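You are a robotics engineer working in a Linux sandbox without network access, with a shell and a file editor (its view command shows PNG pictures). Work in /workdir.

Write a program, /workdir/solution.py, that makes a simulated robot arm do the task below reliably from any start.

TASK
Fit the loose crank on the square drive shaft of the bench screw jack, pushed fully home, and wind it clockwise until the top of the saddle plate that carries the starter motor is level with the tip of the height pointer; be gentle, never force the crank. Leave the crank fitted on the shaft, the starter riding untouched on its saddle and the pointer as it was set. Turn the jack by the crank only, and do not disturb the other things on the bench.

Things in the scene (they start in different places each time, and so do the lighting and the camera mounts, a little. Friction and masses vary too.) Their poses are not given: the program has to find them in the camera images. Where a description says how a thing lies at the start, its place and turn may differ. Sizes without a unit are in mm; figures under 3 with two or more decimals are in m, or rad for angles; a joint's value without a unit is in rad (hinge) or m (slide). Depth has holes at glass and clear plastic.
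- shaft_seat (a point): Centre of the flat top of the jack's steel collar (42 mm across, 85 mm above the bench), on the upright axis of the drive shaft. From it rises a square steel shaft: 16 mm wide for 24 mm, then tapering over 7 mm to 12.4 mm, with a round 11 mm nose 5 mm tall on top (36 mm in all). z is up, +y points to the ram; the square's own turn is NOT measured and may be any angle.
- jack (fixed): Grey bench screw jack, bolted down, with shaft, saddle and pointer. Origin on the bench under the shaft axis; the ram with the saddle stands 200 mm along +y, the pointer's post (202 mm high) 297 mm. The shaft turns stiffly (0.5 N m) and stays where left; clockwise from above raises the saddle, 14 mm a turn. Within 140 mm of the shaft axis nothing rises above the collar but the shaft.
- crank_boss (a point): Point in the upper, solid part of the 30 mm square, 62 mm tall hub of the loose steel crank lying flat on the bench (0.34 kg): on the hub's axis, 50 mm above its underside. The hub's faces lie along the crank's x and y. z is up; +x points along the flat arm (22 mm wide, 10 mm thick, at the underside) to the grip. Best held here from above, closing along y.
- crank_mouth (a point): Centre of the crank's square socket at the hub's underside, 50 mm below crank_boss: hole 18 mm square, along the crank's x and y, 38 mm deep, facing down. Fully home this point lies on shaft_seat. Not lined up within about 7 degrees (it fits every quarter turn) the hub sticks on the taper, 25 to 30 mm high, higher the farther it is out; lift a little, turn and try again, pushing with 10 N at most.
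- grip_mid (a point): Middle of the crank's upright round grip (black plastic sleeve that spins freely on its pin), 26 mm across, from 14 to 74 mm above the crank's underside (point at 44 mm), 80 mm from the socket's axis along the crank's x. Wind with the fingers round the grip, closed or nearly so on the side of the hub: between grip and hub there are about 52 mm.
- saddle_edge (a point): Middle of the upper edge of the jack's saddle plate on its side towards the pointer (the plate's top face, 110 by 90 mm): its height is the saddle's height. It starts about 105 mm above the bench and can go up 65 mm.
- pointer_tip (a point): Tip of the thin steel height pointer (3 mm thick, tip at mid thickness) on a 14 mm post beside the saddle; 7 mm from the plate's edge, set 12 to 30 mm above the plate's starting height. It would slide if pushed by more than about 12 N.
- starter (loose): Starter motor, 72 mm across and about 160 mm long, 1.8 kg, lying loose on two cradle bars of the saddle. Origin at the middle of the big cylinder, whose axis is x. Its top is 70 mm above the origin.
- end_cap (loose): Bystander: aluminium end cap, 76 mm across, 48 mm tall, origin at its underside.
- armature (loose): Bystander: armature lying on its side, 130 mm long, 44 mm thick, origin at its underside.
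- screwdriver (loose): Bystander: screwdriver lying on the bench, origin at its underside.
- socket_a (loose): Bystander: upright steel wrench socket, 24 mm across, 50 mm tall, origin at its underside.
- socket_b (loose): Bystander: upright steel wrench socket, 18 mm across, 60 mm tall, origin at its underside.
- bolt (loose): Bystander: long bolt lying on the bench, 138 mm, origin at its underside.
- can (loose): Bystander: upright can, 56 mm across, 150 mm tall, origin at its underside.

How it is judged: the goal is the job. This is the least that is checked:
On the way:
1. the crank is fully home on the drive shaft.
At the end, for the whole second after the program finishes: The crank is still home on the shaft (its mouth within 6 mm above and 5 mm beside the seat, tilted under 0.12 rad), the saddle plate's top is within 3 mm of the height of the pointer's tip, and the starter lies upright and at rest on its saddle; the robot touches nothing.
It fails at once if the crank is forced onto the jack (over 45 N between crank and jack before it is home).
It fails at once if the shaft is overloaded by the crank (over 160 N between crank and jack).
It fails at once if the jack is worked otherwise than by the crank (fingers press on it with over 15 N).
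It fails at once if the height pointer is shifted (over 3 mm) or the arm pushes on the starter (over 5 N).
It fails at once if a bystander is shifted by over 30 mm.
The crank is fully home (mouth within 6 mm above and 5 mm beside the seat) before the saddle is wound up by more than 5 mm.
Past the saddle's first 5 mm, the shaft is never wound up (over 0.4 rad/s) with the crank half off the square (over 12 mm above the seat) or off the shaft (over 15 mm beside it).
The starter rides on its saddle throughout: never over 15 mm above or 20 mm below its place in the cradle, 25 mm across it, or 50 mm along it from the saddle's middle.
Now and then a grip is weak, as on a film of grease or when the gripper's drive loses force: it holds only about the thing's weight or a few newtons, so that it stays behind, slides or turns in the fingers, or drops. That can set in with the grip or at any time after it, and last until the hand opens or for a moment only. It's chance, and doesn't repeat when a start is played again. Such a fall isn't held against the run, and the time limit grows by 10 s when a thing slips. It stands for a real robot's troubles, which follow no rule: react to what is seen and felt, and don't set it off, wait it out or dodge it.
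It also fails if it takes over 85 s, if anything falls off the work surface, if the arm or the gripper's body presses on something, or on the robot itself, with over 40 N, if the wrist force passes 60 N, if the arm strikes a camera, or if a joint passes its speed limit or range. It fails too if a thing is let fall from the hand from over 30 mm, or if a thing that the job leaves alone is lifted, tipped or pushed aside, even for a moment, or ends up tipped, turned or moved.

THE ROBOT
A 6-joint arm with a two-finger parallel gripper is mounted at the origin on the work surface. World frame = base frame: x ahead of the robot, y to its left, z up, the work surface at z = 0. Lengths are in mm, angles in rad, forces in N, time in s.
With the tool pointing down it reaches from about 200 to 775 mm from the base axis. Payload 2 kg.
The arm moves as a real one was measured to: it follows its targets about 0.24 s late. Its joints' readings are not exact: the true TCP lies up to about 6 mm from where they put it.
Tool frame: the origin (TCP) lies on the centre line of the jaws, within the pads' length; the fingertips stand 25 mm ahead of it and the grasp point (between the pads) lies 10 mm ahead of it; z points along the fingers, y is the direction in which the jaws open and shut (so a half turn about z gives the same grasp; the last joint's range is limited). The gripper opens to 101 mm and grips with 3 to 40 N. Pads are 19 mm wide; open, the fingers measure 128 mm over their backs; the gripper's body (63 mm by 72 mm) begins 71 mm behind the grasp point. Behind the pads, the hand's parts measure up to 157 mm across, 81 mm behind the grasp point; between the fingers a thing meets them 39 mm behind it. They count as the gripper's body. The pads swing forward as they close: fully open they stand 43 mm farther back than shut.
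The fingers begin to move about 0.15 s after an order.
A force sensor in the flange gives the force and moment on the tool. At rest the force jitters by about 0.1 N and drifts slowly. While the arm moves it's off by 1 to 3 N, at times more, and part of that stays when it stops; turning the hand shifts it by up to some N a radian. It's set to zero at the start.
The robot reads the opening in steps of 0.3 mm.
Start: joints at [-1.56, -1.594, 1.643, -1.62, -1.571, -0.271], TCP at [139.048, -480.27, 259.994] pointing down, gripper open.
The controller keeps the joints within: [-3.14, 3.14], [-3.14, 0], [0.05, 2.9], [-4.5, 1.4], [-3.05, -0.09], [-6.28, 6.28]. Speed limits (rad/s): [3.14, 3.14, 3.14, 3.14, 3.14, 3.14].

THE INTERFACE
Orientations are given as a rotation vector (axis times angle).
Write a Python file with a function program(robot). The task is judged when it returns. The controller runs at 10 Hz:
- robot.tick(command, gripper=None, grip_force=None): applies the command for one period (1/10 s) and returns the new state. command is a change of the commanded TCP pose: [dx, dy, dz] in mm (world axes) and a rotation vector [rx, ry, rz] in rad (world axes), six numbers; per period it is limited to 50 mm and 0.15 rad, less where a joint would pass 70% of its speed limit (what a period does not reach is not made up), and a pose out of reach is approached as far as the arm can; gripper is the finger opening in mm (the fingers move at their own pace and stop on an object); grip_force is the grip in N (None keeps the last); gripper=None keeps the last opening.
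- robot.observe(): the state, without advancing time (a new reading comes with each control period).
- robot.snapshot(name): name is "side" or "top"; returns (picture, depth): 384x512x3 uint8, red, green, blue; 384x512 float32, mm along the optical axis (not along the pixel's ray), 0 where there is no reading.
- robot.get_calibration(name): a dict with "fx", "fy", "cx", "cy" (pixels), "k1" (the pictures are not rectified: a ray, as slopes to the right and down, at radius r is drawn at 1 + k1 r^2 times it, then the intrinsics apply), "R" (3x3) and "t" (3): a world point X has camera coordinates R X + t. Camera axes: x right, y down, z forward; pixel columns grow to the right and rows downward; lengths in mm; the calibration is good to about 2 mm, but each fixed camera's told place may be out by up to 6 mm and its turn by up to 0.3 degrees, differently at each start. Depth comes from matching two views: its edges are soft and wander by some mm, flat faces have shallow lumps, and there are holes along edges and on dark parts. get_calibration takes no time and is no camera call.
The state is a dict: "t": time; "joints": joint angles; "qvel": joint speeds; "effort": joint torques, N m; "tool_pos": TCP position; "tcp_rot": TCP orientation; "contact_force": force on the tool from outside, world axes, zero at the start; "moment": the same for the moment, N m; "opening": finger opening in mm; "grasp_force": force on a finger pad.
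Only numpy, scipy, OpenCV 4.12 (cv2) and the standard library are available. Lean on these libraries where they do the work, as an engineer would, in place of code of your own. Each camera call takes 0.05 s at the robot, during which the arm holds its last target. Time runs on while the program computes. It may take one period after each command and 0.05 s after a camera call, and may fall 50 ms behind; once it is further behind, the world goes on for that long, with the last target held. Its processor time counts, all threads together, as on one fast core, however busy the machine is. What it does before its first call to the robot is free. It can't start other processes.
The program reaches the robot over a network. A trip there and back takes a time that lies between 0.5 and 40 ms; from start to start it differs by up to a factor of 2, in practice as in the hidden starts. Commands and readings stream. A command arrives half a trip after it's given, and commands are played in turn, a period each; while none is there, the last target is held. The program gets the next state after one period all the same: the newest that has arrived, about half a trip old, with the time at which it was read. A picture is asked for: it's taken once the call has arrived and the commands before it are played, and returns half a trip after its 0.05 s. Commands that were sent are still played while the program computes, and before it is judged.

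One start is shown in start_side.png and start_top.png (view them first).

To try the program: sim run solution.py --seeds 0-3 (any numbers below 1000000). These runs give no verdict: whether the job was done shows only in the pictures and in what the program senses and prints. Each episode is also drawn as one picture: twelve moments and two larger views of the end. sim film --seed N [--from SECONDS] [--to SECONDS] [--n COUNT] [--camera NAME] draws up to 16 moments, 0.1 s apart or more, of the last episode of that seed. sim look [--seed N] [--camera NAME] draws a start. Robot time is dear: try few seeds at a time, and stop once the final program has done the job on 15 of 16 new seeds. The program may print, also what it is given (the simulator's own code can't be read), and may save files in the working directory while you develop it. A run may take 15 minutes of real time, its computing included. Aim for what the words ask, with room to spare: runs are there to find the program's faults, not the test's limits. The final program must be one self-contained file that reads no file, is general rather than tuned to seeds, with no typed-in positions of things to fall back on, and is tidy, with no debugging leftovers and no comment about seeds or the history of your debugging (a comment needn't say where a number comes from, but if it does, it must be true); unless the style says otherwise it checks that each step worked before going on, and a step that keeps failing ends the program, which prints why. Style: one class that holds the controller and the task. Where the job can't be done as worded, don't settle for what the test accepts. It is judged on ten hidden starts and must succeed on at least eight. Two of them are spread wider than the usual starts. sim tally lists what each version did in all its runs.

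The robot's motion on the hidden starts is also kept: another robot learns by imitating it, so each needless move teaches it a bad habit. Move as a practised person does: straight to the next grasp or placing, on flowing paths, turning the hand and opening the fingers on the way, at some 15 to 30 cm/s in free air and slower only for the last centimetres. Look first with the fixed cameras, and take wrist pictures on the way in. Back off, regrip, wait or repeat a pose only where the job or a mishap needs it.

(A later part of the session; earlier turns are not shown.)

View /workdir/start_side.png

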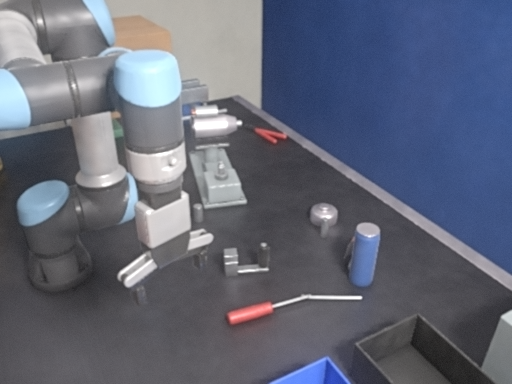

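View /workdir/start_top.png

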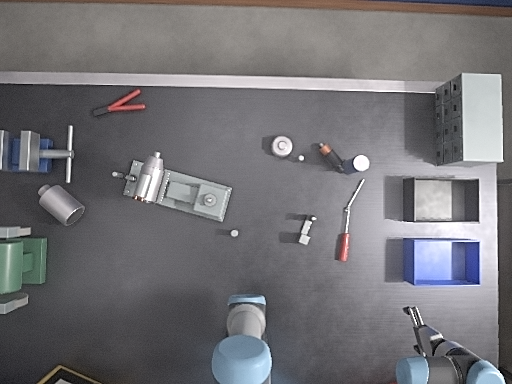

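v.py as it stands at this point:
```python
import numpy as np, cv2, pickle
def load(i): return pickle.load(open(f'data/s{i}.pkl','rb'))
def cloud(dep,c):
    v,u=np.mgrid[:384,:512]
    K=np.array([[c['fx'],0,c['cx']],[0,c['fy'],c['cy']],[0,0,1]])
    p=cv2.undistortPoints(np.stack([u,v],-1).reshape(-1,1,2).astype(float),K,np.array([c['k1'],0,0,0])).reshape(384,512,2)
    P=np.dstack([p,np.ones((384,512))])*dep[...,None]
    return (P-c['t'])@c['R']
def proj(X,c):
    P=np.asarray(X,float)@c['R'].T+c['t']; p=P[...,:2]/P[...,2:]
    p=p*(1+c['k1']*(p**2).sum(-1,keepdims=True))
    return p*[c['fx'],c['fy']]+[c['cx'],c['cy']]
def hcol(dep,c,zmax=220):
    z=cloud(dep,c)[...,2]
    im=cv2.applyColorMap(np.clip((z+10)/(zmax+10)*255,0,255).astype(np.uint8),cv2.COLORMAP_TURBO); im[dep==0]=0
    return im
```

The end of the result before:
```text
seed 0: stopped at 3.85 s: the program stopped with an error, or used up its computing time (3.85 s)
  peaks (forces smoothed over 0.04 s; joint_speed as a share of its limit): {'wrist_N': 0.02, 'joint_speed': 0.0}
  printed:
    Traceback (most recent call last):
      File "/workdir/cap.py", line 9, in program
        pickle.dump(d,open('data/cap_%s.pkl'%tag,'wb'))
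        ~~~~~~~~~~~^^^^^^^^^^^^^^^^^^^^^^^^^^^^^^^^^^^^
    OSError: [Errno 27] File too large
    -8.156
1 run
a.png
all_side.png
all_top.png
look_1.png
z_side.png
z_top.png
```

```bash
cd /workdir; ls -la data; cat > cap.py <<'E'
import numpy as np, pickle, time, os
def program(robot):
    d={'state':robot.observe()}
    for n in ('top','side'):
        d[n]=[robot.snapshot(n) for _ in range(2)]
        d[n+'_cal']=robot.get_calibration(n)
    d['burst']=[tuple(a[90:280,70:400].copy() for a in robot.snapshot('top')) for _ in range(40)]
    tag='%.3f'%d['top_cal']['t'][0]
    print(tag, robot.observe()['t'])
    b=d.pop('burst')
    pickle.dump(d,open('data/cap_%s.pkl'%tag,'wb'))
    for k in range(4): pickle.dump(b[k*10:k*10+10],open('data/burst_%s_%d.pkl'%(tag,k),'wb'))
E
sim run cap.py --seeds 0; mv data/cap_-8.156.pkl data/s0.pkl; ls pics data
```

```text
total 119324
drwxr-xr-x 2 agent agent     4096 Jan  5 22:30 .
drwxr-xr-x 4 agent agent     4096 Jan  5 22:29 ..
-rw-r--r-- 1 agent agent 67108864 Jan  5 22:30 s0.pkl
-rw-r--r-- 1 agent agent 11012097 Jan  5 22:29 s1.pkl
-rw-r--r-- 1 agent agent 11012097 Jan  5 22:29 s2.pkl
-rw-r--r-- 1 agent agent 11012097 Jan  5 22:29 s3.pkl
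-rw-r--r-- 1 agent agent 11012097 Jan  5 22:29 s4.pkl
-rw-r--r-- 1 agent agent 11012097 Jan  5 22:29 s5.pkl
seed 0: ran (4.68 s)
  peaks (forces smoothed over 0.04 s; joint_speed as a share of its limit): {'wrist_N': 0.02, 'joint_speed': 0.0}
  printed:
    -8.156 3.375
1 run
data:
burst_-8.156_0.pkl
burst_-8.156_1.pkl
burst_-8.156_2.pkl
burst_-8.156_3.pkl
s0.pkl
s1.pkl
s2.pkl
s3.pkl
s4.pkl
s5.pkl

pics:
a.png
all_side.png
all_top.png
look_1.png
z_side.png
z_top.png
```

```bash
cd /workdir; cat > a1.py <<'E'
from v import *
import warnings; warnings.simplefilter('ignore')
np.set_printoptions(linewidth=250,precision=2,suppress=True)
d=load(0);c=d['top_cal']
b=sum([pickle.load(open(f'data/burst_-8.156_{k}.pkl','rb')) for k in range(4)],[])
D=np.zeros((40,384,512));I=np.zeros((40,384,512,3))
for k,(i,p) in enumerate(b): D[k,90:280,70:400]=p;I[k,90:280,70:400]=i
Z=np.array([cloud(x,c)[...,2] for x in D]);Z[D==0]=np.nan
M=np.nanmean(Z,0);S=np.nanstd(Z,0);H=(D==0).mean(0)
s=np.s_[235:278,100:300]
print('static',np.std(M[s]),'mean',M[s].mean(),'temporal',S[s].mean())
R=np.nan_to_num(Z-M)[:,235:278,100:300]
print('spatial ac',np.array([np.mean(R[:,:,k:]*R[:,:,:200-k]) for k in range(20)]))
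print('temporal ac',np.array([np.mean(R[k:]*R[:40-k]) for k in range(6)]))
m=M[s]-M[s].mean();print('static ac',np.array([np.mean(m[:,k:]*m[:,:200-k]) for k in range(20)]))
print(np.unique(D[0,240:250,100:120])[:20])
u,v=177,171
s=np.s_[v-5:v+9,u-4:u+26]
print(np.nan_to_num(M[s]).astype(int));print(np.nan_to_num(S[s]).astype(int));print((H[s]*100).astype(int))
s=np.s_[135:245,165:365]
f=lambda x,a,b:cv2.applyColorMap(np.clip((np.nan_to_num(x)-a)/(b-a)*255,0,255).astype(np.uint8),cv2.COLORMAP_TURBO)
o=[I.mean(0)[...,::-1].astype(np.uint8),f(M,-10,220),f(M,-8,20),f(S,0,20)]
o=[cv2.resize(x[s],None,fx=4,fy=4,interpolation=cv2.INTER_CUBIC) for x in o]
cv2.imwrite('pics/a.png',np.vstack([np.hstack(o[:2]),np.hstack(o[2:])]))
E
python3 a1.py
```

View /workdir/pics/a.png

```text
static 1.32662130310692 mean 1.886967398326274 temporal 2.702611151997348
spatial ac [7.37 0.89 0.84 0.75 0.63 0.52 0.42 0.31 0.23 0.17 0.11 0.06 0.05 0.04 0.03 0.04 0.01 0.03 0.03 0.01]
temporal ac [ 7.37 -0.18 -0.21 -0.17 -0.18 -0.2 ]
static ac [ 1.76  1.56  1.46  1.3   1.11  0.9   0.7   0.5   0.34  0.21  0.1   0.02 -0.03 -0.07 -0.1  -0.11 -0.12 -0.12 -0.11 -0.1 ]
[1270.68 1271.82 1272.23 1272.31 1272.68 1272.69 1272.69 1272.85 1272.93 1273.05 1273.09 1273.16 1273.2  1273.25 1273.35 1273.5  1273.52 1273.53 1273.58 1273.64]
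[[  1   1   2   3   3   4   4   4   4   4   3   2   3   5   9  12  13  13  13  13  13  13  12  12  12  12  18  37  71 142]
 [  1   2   4   7  12  14  17  18  19  16  12   7   6   8   9  12  13  13  12  13  12  12  13  13  11  14  24  43  82 148]
 [  2   5  14  28  38  44  49  52  58  44  36  27  21  16  14  12  12  12  13  13  13  13  13  12  13  17  28  54 125 158]
 [  4  14  33  83 138 155 140 136 127 111  86  63  47  31  19  13  12  12  13  13  13  13  13  13  13  18  34  66 138 167]
 [ 10  29  93 157 180 187 184 173 159 142 127 112  82  50  26  15  13  13  13  13  13  13  13  13  15  24  39  96 148 175]
 [ 16  46 110 176 193 196 193 183 172 157 144 132 111  62  34  20  17  15  14  14  14  15  14  15  17  25  51 126 160 184]
 [ 18  52 126 171 186 190 188 181 170 159 149 138 121  84  48  35  30  28  23  18  18  16  15  15  19  30  59 134 169 191]
 [ 17  42 110 138 165 174 175 171 164 155 147 140 127 106  75  68  61  56  43  40  33  26  20  17  22  36  78 149 178 201]
 [ 14  28  43  75 128 145 155 156 154 148 144 138 130 120 113 110 109 104  96  70  61  49  32  22  24  46 112 159 186 207]
 [  4  14  26  42 100 118 130 138 139 140 138 131 120 116 115 115 117 117 118 114 104  81  48  28  27  49 125 168 193 210]
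 [  1   3  12  25  43  65 101 111 117 124 126 114  96  88  89  92  95 103 106 104  99  88  46  30  33  57 139 178 200 215]
 [  0   1   4  10  19  31  44  56  74  97  98  85  66  56  52  51  49  66  72  67  65  55  34  28  42  79 155 185 207 219]
 [  0   0   0   3   6  10  17  25  33  46  52  46  39  35  32  30  30  30  32  31  30  27  22  26  49 125 166 193 211 221]
 [  0   0   1   0   1   2   5   8  15  23  24  24  24  23  23  21  21  20  18  17  17  17  18  30  61 142 177 200 215 223]]
[[ 2  2  2  2  3  3  3  3  3  3  3  2  3  3  3  2  2  2  3  2  2  2  2  2  2  2  4 11 17  9]
 [ 2  3  3  4  5  6  8  7  8  7  5  3  3  3  2  2  2  3  2  3  3  2  2  2  2  3  8 12 19  9]
 [ 2  3  6 10 13 14 15 12 25 16 12 10  8  5  3  2  2  2  2  3  2  3  2  2  2  4  8 15 13  8]
 [ 3  6  9  1 11 10 16 12 13 18 21 19 10  8  4  2  2  2  2  2  3  3  2  2  2  4 11 21 12 10]
 [ 6  7 17 16 10  7  7  8  7  8  9 10 14 10  6  2  2  3  3  2  2  2  3  2  4  9 11 28 12 11]
 [ 8 12 28 11  4  2  3  4  5  5  4  6  8 13  7  5  3  3  3  2  2  2  2  2  3  7 19 15 12 10]
 [ 8 17 28 12  6  4  4  4  5  4  3  4  8 19 11 10  8  8  6  4  3  3  3  2  4  8 24 16 12  7]
 [ 7 10 19 17 11  7  5  5  5  4  2  3  5  9 13 11 11 12 10 10  7  6  4  2  6 10 27 14 11  6]
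 [ 7 10  5 12 16 12  7  5  4  3  3  2  3  3  5  8  9  8  0 17 11 10  7  3  6 11 22 13 10  5]
 [ 4  8 11 15 17 12  9  7  5  4  3  5  6  5  5  4  3  3  4  5  7 14 10  5  5 13 19 12  7  5]
 [ 3  3  7 10 12 18  7  9  8  6  6  7  8  9  9 10  8  9  6  7  6  8  9  6  7 17 16 12  7  4]
 [ 2  2  4  6 10 12 14 14 22  6  7 10  8  8  9  8  7 26 26 18 18 17  8  3 11 19 13 10  5  3]
 [ 2  3  2  2  4  6  8 10 11 10  7  7  5  5  5  5  5  6  7  8  8  7  5  4 13 17 14  8  5  2]
 [ 3  3  2  2  2  3  3  4  6  6  5  4  4  3  2  3  3  3  3  4  4  3  2  8 18 16 11  6  4  2]]
[[ 0  0  0  2  0  0  0  0  2  2  0  0  0  0  2  0  0  0  0  0  2  5  0  0  2  0  0 30 77 52]
 [ 0  0  0  2  2  2 10 15 15  5  2  0  0  0  0  0  0  0  0  0  0  0  0  0  0  0  0 42 85 37]
 [ 0  0  2 25 60 75 85 90 85 67 32 12  0  0  2  0  0  0  0  0  0  0  0  0  2  0 15 55 65 25]
 [ 0  2 50 95 87 82  7 10 17 90 85 77 35 10  0  0  0  0  0  0  0  0  0  0  0  2 15 80 55 10]
 [ 5 35 90 72 25 17 12  2 12  0 10 30 80 35  2  0  0  0  2  0  0  0  0  0  0  0 35 85 37  5]
 [15 57 90 30  2  2  0  0  2  5  0  2 17 60 15  0  0  2  5  2  0  0  0  0  0 15 50 70 22  2]
 [17 80 82 32  7  2  0  0  0  2  2  0  5 85 35 17 12  2  0  0  2  0  0  0  0 17 62 67 10  0]
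 [20 70 25  7 32 17  2  0  0  0  2  0  0 30 70 55 40 55 35 10 10  2  0  0  0 37 70 40  2  5]
 [ 0 40 80 95 17  0  5  0  0  0  2  0  0  0 20 32 37 50 97 92 77 50 17  0  2 35 52 10  0  2]
 [ 0  2 22 65 65 32 10  5  0  0  0  2  2 12 10  5  0  0 10 20 27 87 52  5  2 47 52  7  2  2]
 [ 0  0  0 15 52 85 60 42 25  7 10  7  2  5 65 70 62 37 32 45 47 77 50  2 10 65 37  7  7  0]
 [ 0  2  2  0  5 10 55 77 92 50 47 57  2  0  2  2 37 95 95 85 85 90 17  2 22 72 20  0  2  0]
 [ 0  2  0  5  0  0  5  5 35 35 42 12 20  0  0  0 15  0  2  5  7  5  0  2 47 42 10  5  0  0]
 [ 0  0  0  0  0  0  0  2  0  0  5  2 15 22 20 15 12  0  0  0  2  0  0 17 67 35  2 12  2  0]]
```

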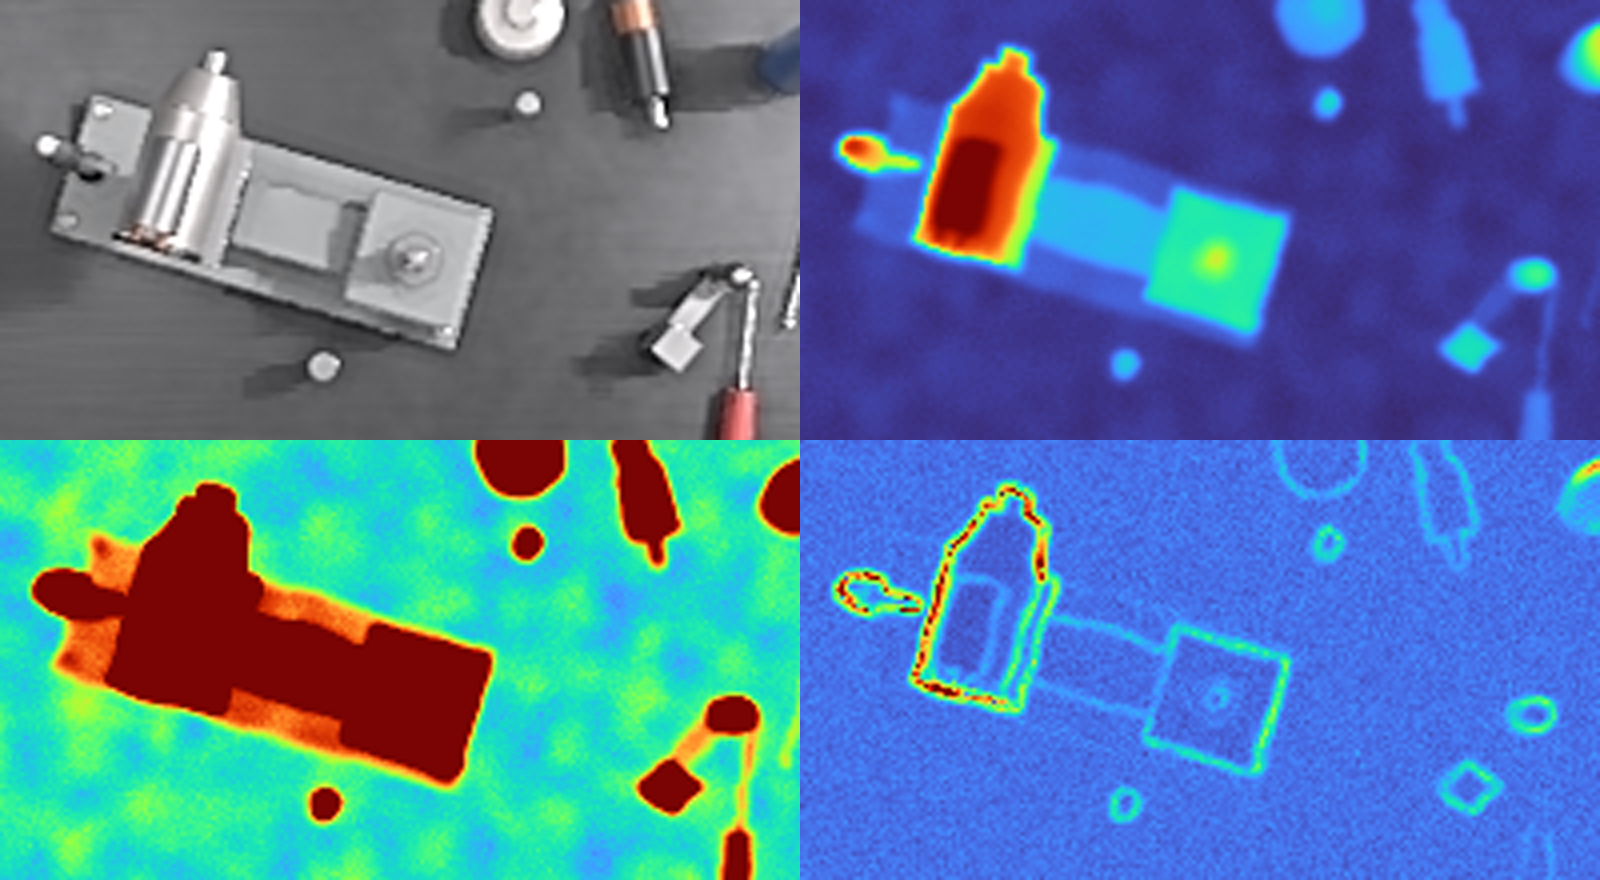

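```bash
cd /workdir; cat >> v.py <<'E'
import warnings; warnings.simplefilter('ignore')
from scipy import ndimage as ni, optimize as so
np.set_printoptions(linewidth=250,precision=2,suppress=True)
def stack(i,n='top'):
    d=load(i);c=d[n+'_cal']
    if i==0 and n=='top':
        b=sum([pickle.load(open(f'data/burst_-8.156_{k}.pkl','rb')) for k in range(4)],[])
        D=np.zeros((40,384,512));I=np.zeros((40,384,512,3))
        for k,(i,p) in enumerate(b): D[k,90:280,70:400]=p;I[k,90:280,70:400]=i
    else:
        D=np.array([x[1] for x in d[n]],float);I=np.array([x[0] for x in d[n]],float)
    D[D==0]=np.nan
    return I.mean(0),D,c
def rough(D,c):
    P=cloud(np.nanmean(D,0),c);z=P[...,2]
    ok=(P[...,0]>300)&(P[...,0]<750)&(P[...,1]>-200)&(P[...,1]<520)
    l,n=ni.label(ni.binary_opening(ok&(z>65)&(z<125),iterations=3));k=np.argmax(np.bincount(l.ravel())[1:])+1
    s=P[(l==k)&(z>95)].mean(0)[:2]
    r=np.linalg.norm(P[...,:2]-s,axis=-1)
    p=P[ok&(abs(r-297)<15)&(z>165)].mean(0)[:2]
    return s,np.arctan2(*(p-s)[::-1])-np.pi/2
def Rz(a): return np.array([[np.cos(a),-np.sin(a),0],[np.sin(a),np.cos(a),0],[0,0,1]])
E
cat > a2.py <<'E'
from v import *
I,D,c=stack(0);M=np.nanmean(D,0);s,a=rough(D,c);print(s,a)
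P=(cloud(M,c)-[*s,0])@Rz(a)
out=[]
for z in (12,45,77):
    y,x=np.meshgrid(np.arange(340,-80,-.25),np.arange(70,-70,-.25))
    uv=proj(np.dstack([x,y,0*x+z])@Rz(a).T+[*s,0],c).astype(np.float32)
    im=cv2.remap(I.astype(np.uint8)[...,::-1].copy(),uv[...,0],uv[...,1],cv2.INTER_CUBIC)
    im[40::80,::4]=(0,0,255);im[::4,::80]=(0,0,255)
    out.append(im)
cv2.imwrite('pics/a.png',np.vstack(out))
from scipy.interpolate import griddata
q=P.reshape(-1,3);q=q[np.isfinite(q[:,0])]
ys=np.arange(-80,340,4);print(list(zip(ys.tolist(),griddata(q[:,:2],q[:,2],(0*ys,ys)).round().astype(int).tolist())))
for y in (-35,0,70,110,140,158,180,200,270):
    xs=np.arange(-72,120,4);print(y,griddata(q[:,:2],q[:,2],(xs,0*xs+y)).round().astype(int))
print(xs)
for i in range(6):
    I,D,c=stack(i);print(rough(D,c),-c['R'].T@c['t'])
I,D,c=stack(0)
for k in range(2): print(np.nan_to_num(cloud(D[k],c)[220:233,239:253,2]).round().astype(int))
print(np.nan_to_num(cloud(M,c)[220:233,239:253,2]).round().astype(int))
print(I[220:233,239:253,1].astype(int))
E
python3 a2.py
```

View /workdir/pics/a.png

```text
[502.92 -59.27] -0.29828387171474935
[(-80, 0), (-76, 0), (-72, 0), (-68, 0), (-64, 3), (-60, 10), (-56, 23), (-52, 40), (-48, 56), (-44, 66), (-40, 71), (-36, 72), (-32, 72), (-28, 72), (-24, 74), (-20, 77), (-16, 84), (-12, 90), (-8, 99), (-4, 112), (0, 119), (4, 114), (8, 99), (12, 88), (16, 83), (20, 77), (24, 73), (28, 72), (32, 72), (36, 73), (40, 71), (44, 68), (48, 61), (52, 52), (56, 48), (60, 46), (64, 46), (68, 46), (72, 46), (76, 47), (80, 47), (84, 47), (88, 47), (92, 47), (96, 46), (100, 45), (104, 45), (108, 45), (112, 45), (116, 45), (120, 45), (124, 45), (128, 46), (132, 47), (136, 47), (140, 47), (144, 48), (148, 48), (152, 48), (156, 54), (160, 95), (164, 113), (168, 169), (172, 180), (176, 186), (180, 198), (184, 218), (188, 224), (192, 227), (196, 228), (200, 229), (204, 228), (208, 226), (212, 222), (216, 215), (220, 204), (224, 191), (228, 177), (232, 162), (236, 147),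 (240, 130), (244, 111), (248, 91), (252, 72), (256, 56), (260, 42), (264, 43), (268, 61), (272, 64), (276, 72), (280, 114), (284, 122), (288, 146), (292, 191), (296, 195), (300, 187), (304, 178), (308, 163), (312, 147), (316, 136), (320, 122), (324, 105), (328, 83), (332, 70), (336, 62)]
-35 [ 1  3  9 14 21 35 58 71 74 74 73 73 72 72 72 72 72 71 72 72 72 72 72 72 72 71 71 71 71 70 63 49 33 20 10  4  1 -1  0  0  0  1  1  1  1  0  0  0]
0 [  1   3   7  11  16  26  46  63  70  71  70  71  72  76  83  89 100 113 119 115 105  94  86  80  73  70  70  69  69  66  57  45  30  18  11   6   3   3   3   4   4   4   3   3   3   3   2   1]
70 [ 3  6 10 15 16 17 16 15 15 15 20 31 41 46 46 46 46 47 46 47 46 47 46 46 45 40 31 21 15 14 13 14 13 12 10  6  2  1 -1 -1  1  1  1  1  0  1  1  0]
110 [ 3  4  7 10 13 13 13 13 14 15 22 35 42 44 45 45 44 45 45 45 46 46 47 47 47 45 40 32 23 17 15 15 14 15 14 11  7  4  2  2  2  2  3  3  3  3  3  3]
140 [ 4  6 11 15 16 16 16 16 16 16 20 29 39 45 46 47 47 47 47 48 47 47 46 46 45 41 32 23 17 15 15 15 15 14 11  7  4  2  2  2  1  1  2  2  2  1  2  2]
158 [ 2  5 10 17 25 46 45 50 48 36 28 55 82 93 97 98 94 90 67 60 67 58 70 72 56 62 71 42 69 48 74 61 40 30 17  9  6  4  3  2  2  2  2  2  2  2  1  1]
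180 [  0   2  10  27  70 136 165 180 191 203 211 214 213 213 210 208 206 200 198 196 195 195 194 197 198 196 192 189 187 186 186 185 184 183 181 180 179 176 126 112  38  65  66  10   7   4   2   2]
200 [  3   5  12  30 105 176 190 199 213 225 228 229 229 229 229 229 229 229 229 228 227 227 226 226 226 221 211 201 195 194 194 194 194 192 191 190 188 186 185 183 179 175 170 166 162 150 117  96]
270 [ 5  8 12 14 16 16 15 16 15 16 16 15 16 16 16 16 16 17 47 86 72 49 24 20 19 19 19 18 18 18 17 18 18 17 16 14 10  6  3  3  3  2  2  2  3  3  2  2]
[-72 -68 -64 -60 -56 -52 -48 -44 -40 -36 -32 -28 -24 -20 -16 -12  -8  -4   0   4   8  12  16  20  24  28  32  36  40  44  48  52  56  60  64  68  72  76  80  84  88  92  96 100 104 108 112 116]
(array([502.92, -59.27]), np.float64(-0.29828387171474935)) [ 466.42   -8.97 1290.7 ]
(array([470.22, 193.98]), np.float64(0.26755324057253294)) [ 448.02    1.28 1312.41]
(array([616.48,  19.81]), np.float64(-0.23550333103603616)) [ 459.29   17.75 1319.29]
(array([556.97,  -9.74]), np.float64(0.051216154950300075)) [ 473.37    1.76 1317.98]
(array([568.5 ,  25.98]), np.float64(-0.2492599078354636)) [ 450.57  -11.05 1313.48]
(array([519.19, 158.66]), np.float64(-0.13424208482991462)) [ 459.79   12.52 1302.17]
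[[-3  1  5  0  3 11  9  1  6  0  4  5  4  5]
 [ 6  8  1  1  3  4  9  6  3  5  5  7  3  8]
 [ 3  5  6  5 11  6 10 13 14 13  6  4  5  4]
 [ 4  6  5  7 13 24  0 30 29 26 17  9  6  0]
 [ 2  0  5  9 11 33 43 48 48 36 26  7  7  8]
 [ 0  3  5  7 17 36 48 54 49 43 33 14 10  6]
 [ 0  2  3 11 20 40 52 47 50 47 29 13  3  2]
 [ 8  4  5  6 19 39 45 48 47 42 22 11 10  4]
 [ 1  5 -1  8  0 27 36 46 35 23 17  3  4  2]
 [ 3  0  2 -1 13 18 25 30 22 16 10  2  6  2]
 [ 2  1 -1  7 10  6 14 12 12  6  8  0  1 -1]
 [ 2  3  6  5  3  4  0  3  1 -1  1  5  4  1]
 [ 1  2  2  3  1  6  1  1  5  4 -1  0 -4 -1]]
[[-1  2  5  4  2  5  4  3  5  5  3 -3  1  3]
 [-1  3  3  2  4  6  8 12 10  7  6  2  3  6]
 [ 4  1  2  4  6 13 18 25 22 18 10  2  5  3]
 [ 5  2  6  5  9 24 37 40 41 33 23  5  2 -1]
 [-5  4  7  7 16 30 45 51 50 52  0 14  6  4]
 [ 0 -1  4  8 12 32 50 52 50 52 36 17  7  5]
 [-2 -7  1  6 15 35 49 47 50 46 28 17  4  3]
 [ 2  5  0  8 17 25 40 45 39 30 20  7  7  6]
 [ 1 -2  3 -1  3 23 28 38 31  0  7  1  4  3]
 [ 2  2  5  1  5 13 20  0  0  7  1 -1  2  0]
 [-1  1  1  6  3  7  5  9  8  1  2  4  3  3]
 [ 0  0  0 -2  0 -3  3  0  0  0  3  2  2  4]
 [ 0  0 -1 -3  2 -5 -1  3 -2 -2  4 -1  1 -5]]
[[ 1  1  3  3  4  4  5  6  4  4  3  3  3  2]
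 [ 2  3  3  3  4  6  8  8  7  5  4  2  2  3]
 [ 2  3  3  5  9 14 21 22 19 13  7  3  4  4]
 [ 2  3  5  9 18 28 37 39 36 27 15  6  3  3]
 [ 2  3  5 12 25 39 48 50 48 39 23 10  5  4]
 [ 2  3  5 13 29 43 50 53 52 43 29 14  6  4]
 [ 1  2  5 13 31 44 51 52 50 41 28 12  4  3]
 [ 1  2  5 11 27 42 47 49 45 34 18  9  4  4]
 [ 1  2  4  9 21 32 39 40 33 22 11  5  3  3]
 [ 0  1  3  6 13 21 27 27 20 12  5  3  3  2]
 [ 1  0  1  3  6 10 12 11  9  5  4  3  2  2]
 [ 0  1  1  1  2  4  5  4  2  2  2  2  2  1]
 [ 0  0  0  1  1  1  1  1  1  1  2  1  1  2]]
[[ 92  91  89  89  82  76  74  70  67  67  67  68  63  64]
 [ 91  89  87  86  80  73  74  73  69  70  78  77  74  72]
 [ 89  87  85  78  63  54  57  61  58  59  68  74  73  71]
 [ 87  85  77  64  68 115 166 164 102  70  61  79  86  87]
 [ 88  85  70  66 161 212 199 196 197 174  83  73  84  88]
 [ 75  61  44 127 198 200 189 186 191 223 217  61  81  88]
 [ 65  59  53 156 209 189 182 180 185 195 168  62  84  88]
 [ 65  59  44 135 197 189 181 181 188 173  99  70  84  87]
 [ 65  61  47  97 176 200 190 190 194 158  68  78  86  89]
 [ 64  63  51  59 108 162 186 178 141  84  74  83  86  86]
 [ 63  69  75  73  77  87  97  96  83  75  85  89  90  90]
 [ 88  92  93  90  83  79  79  79  81  86  89  93  92  93]
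 [ 87  94  94  92  87  88  91  90  88  89  91  93  93  94]]
```

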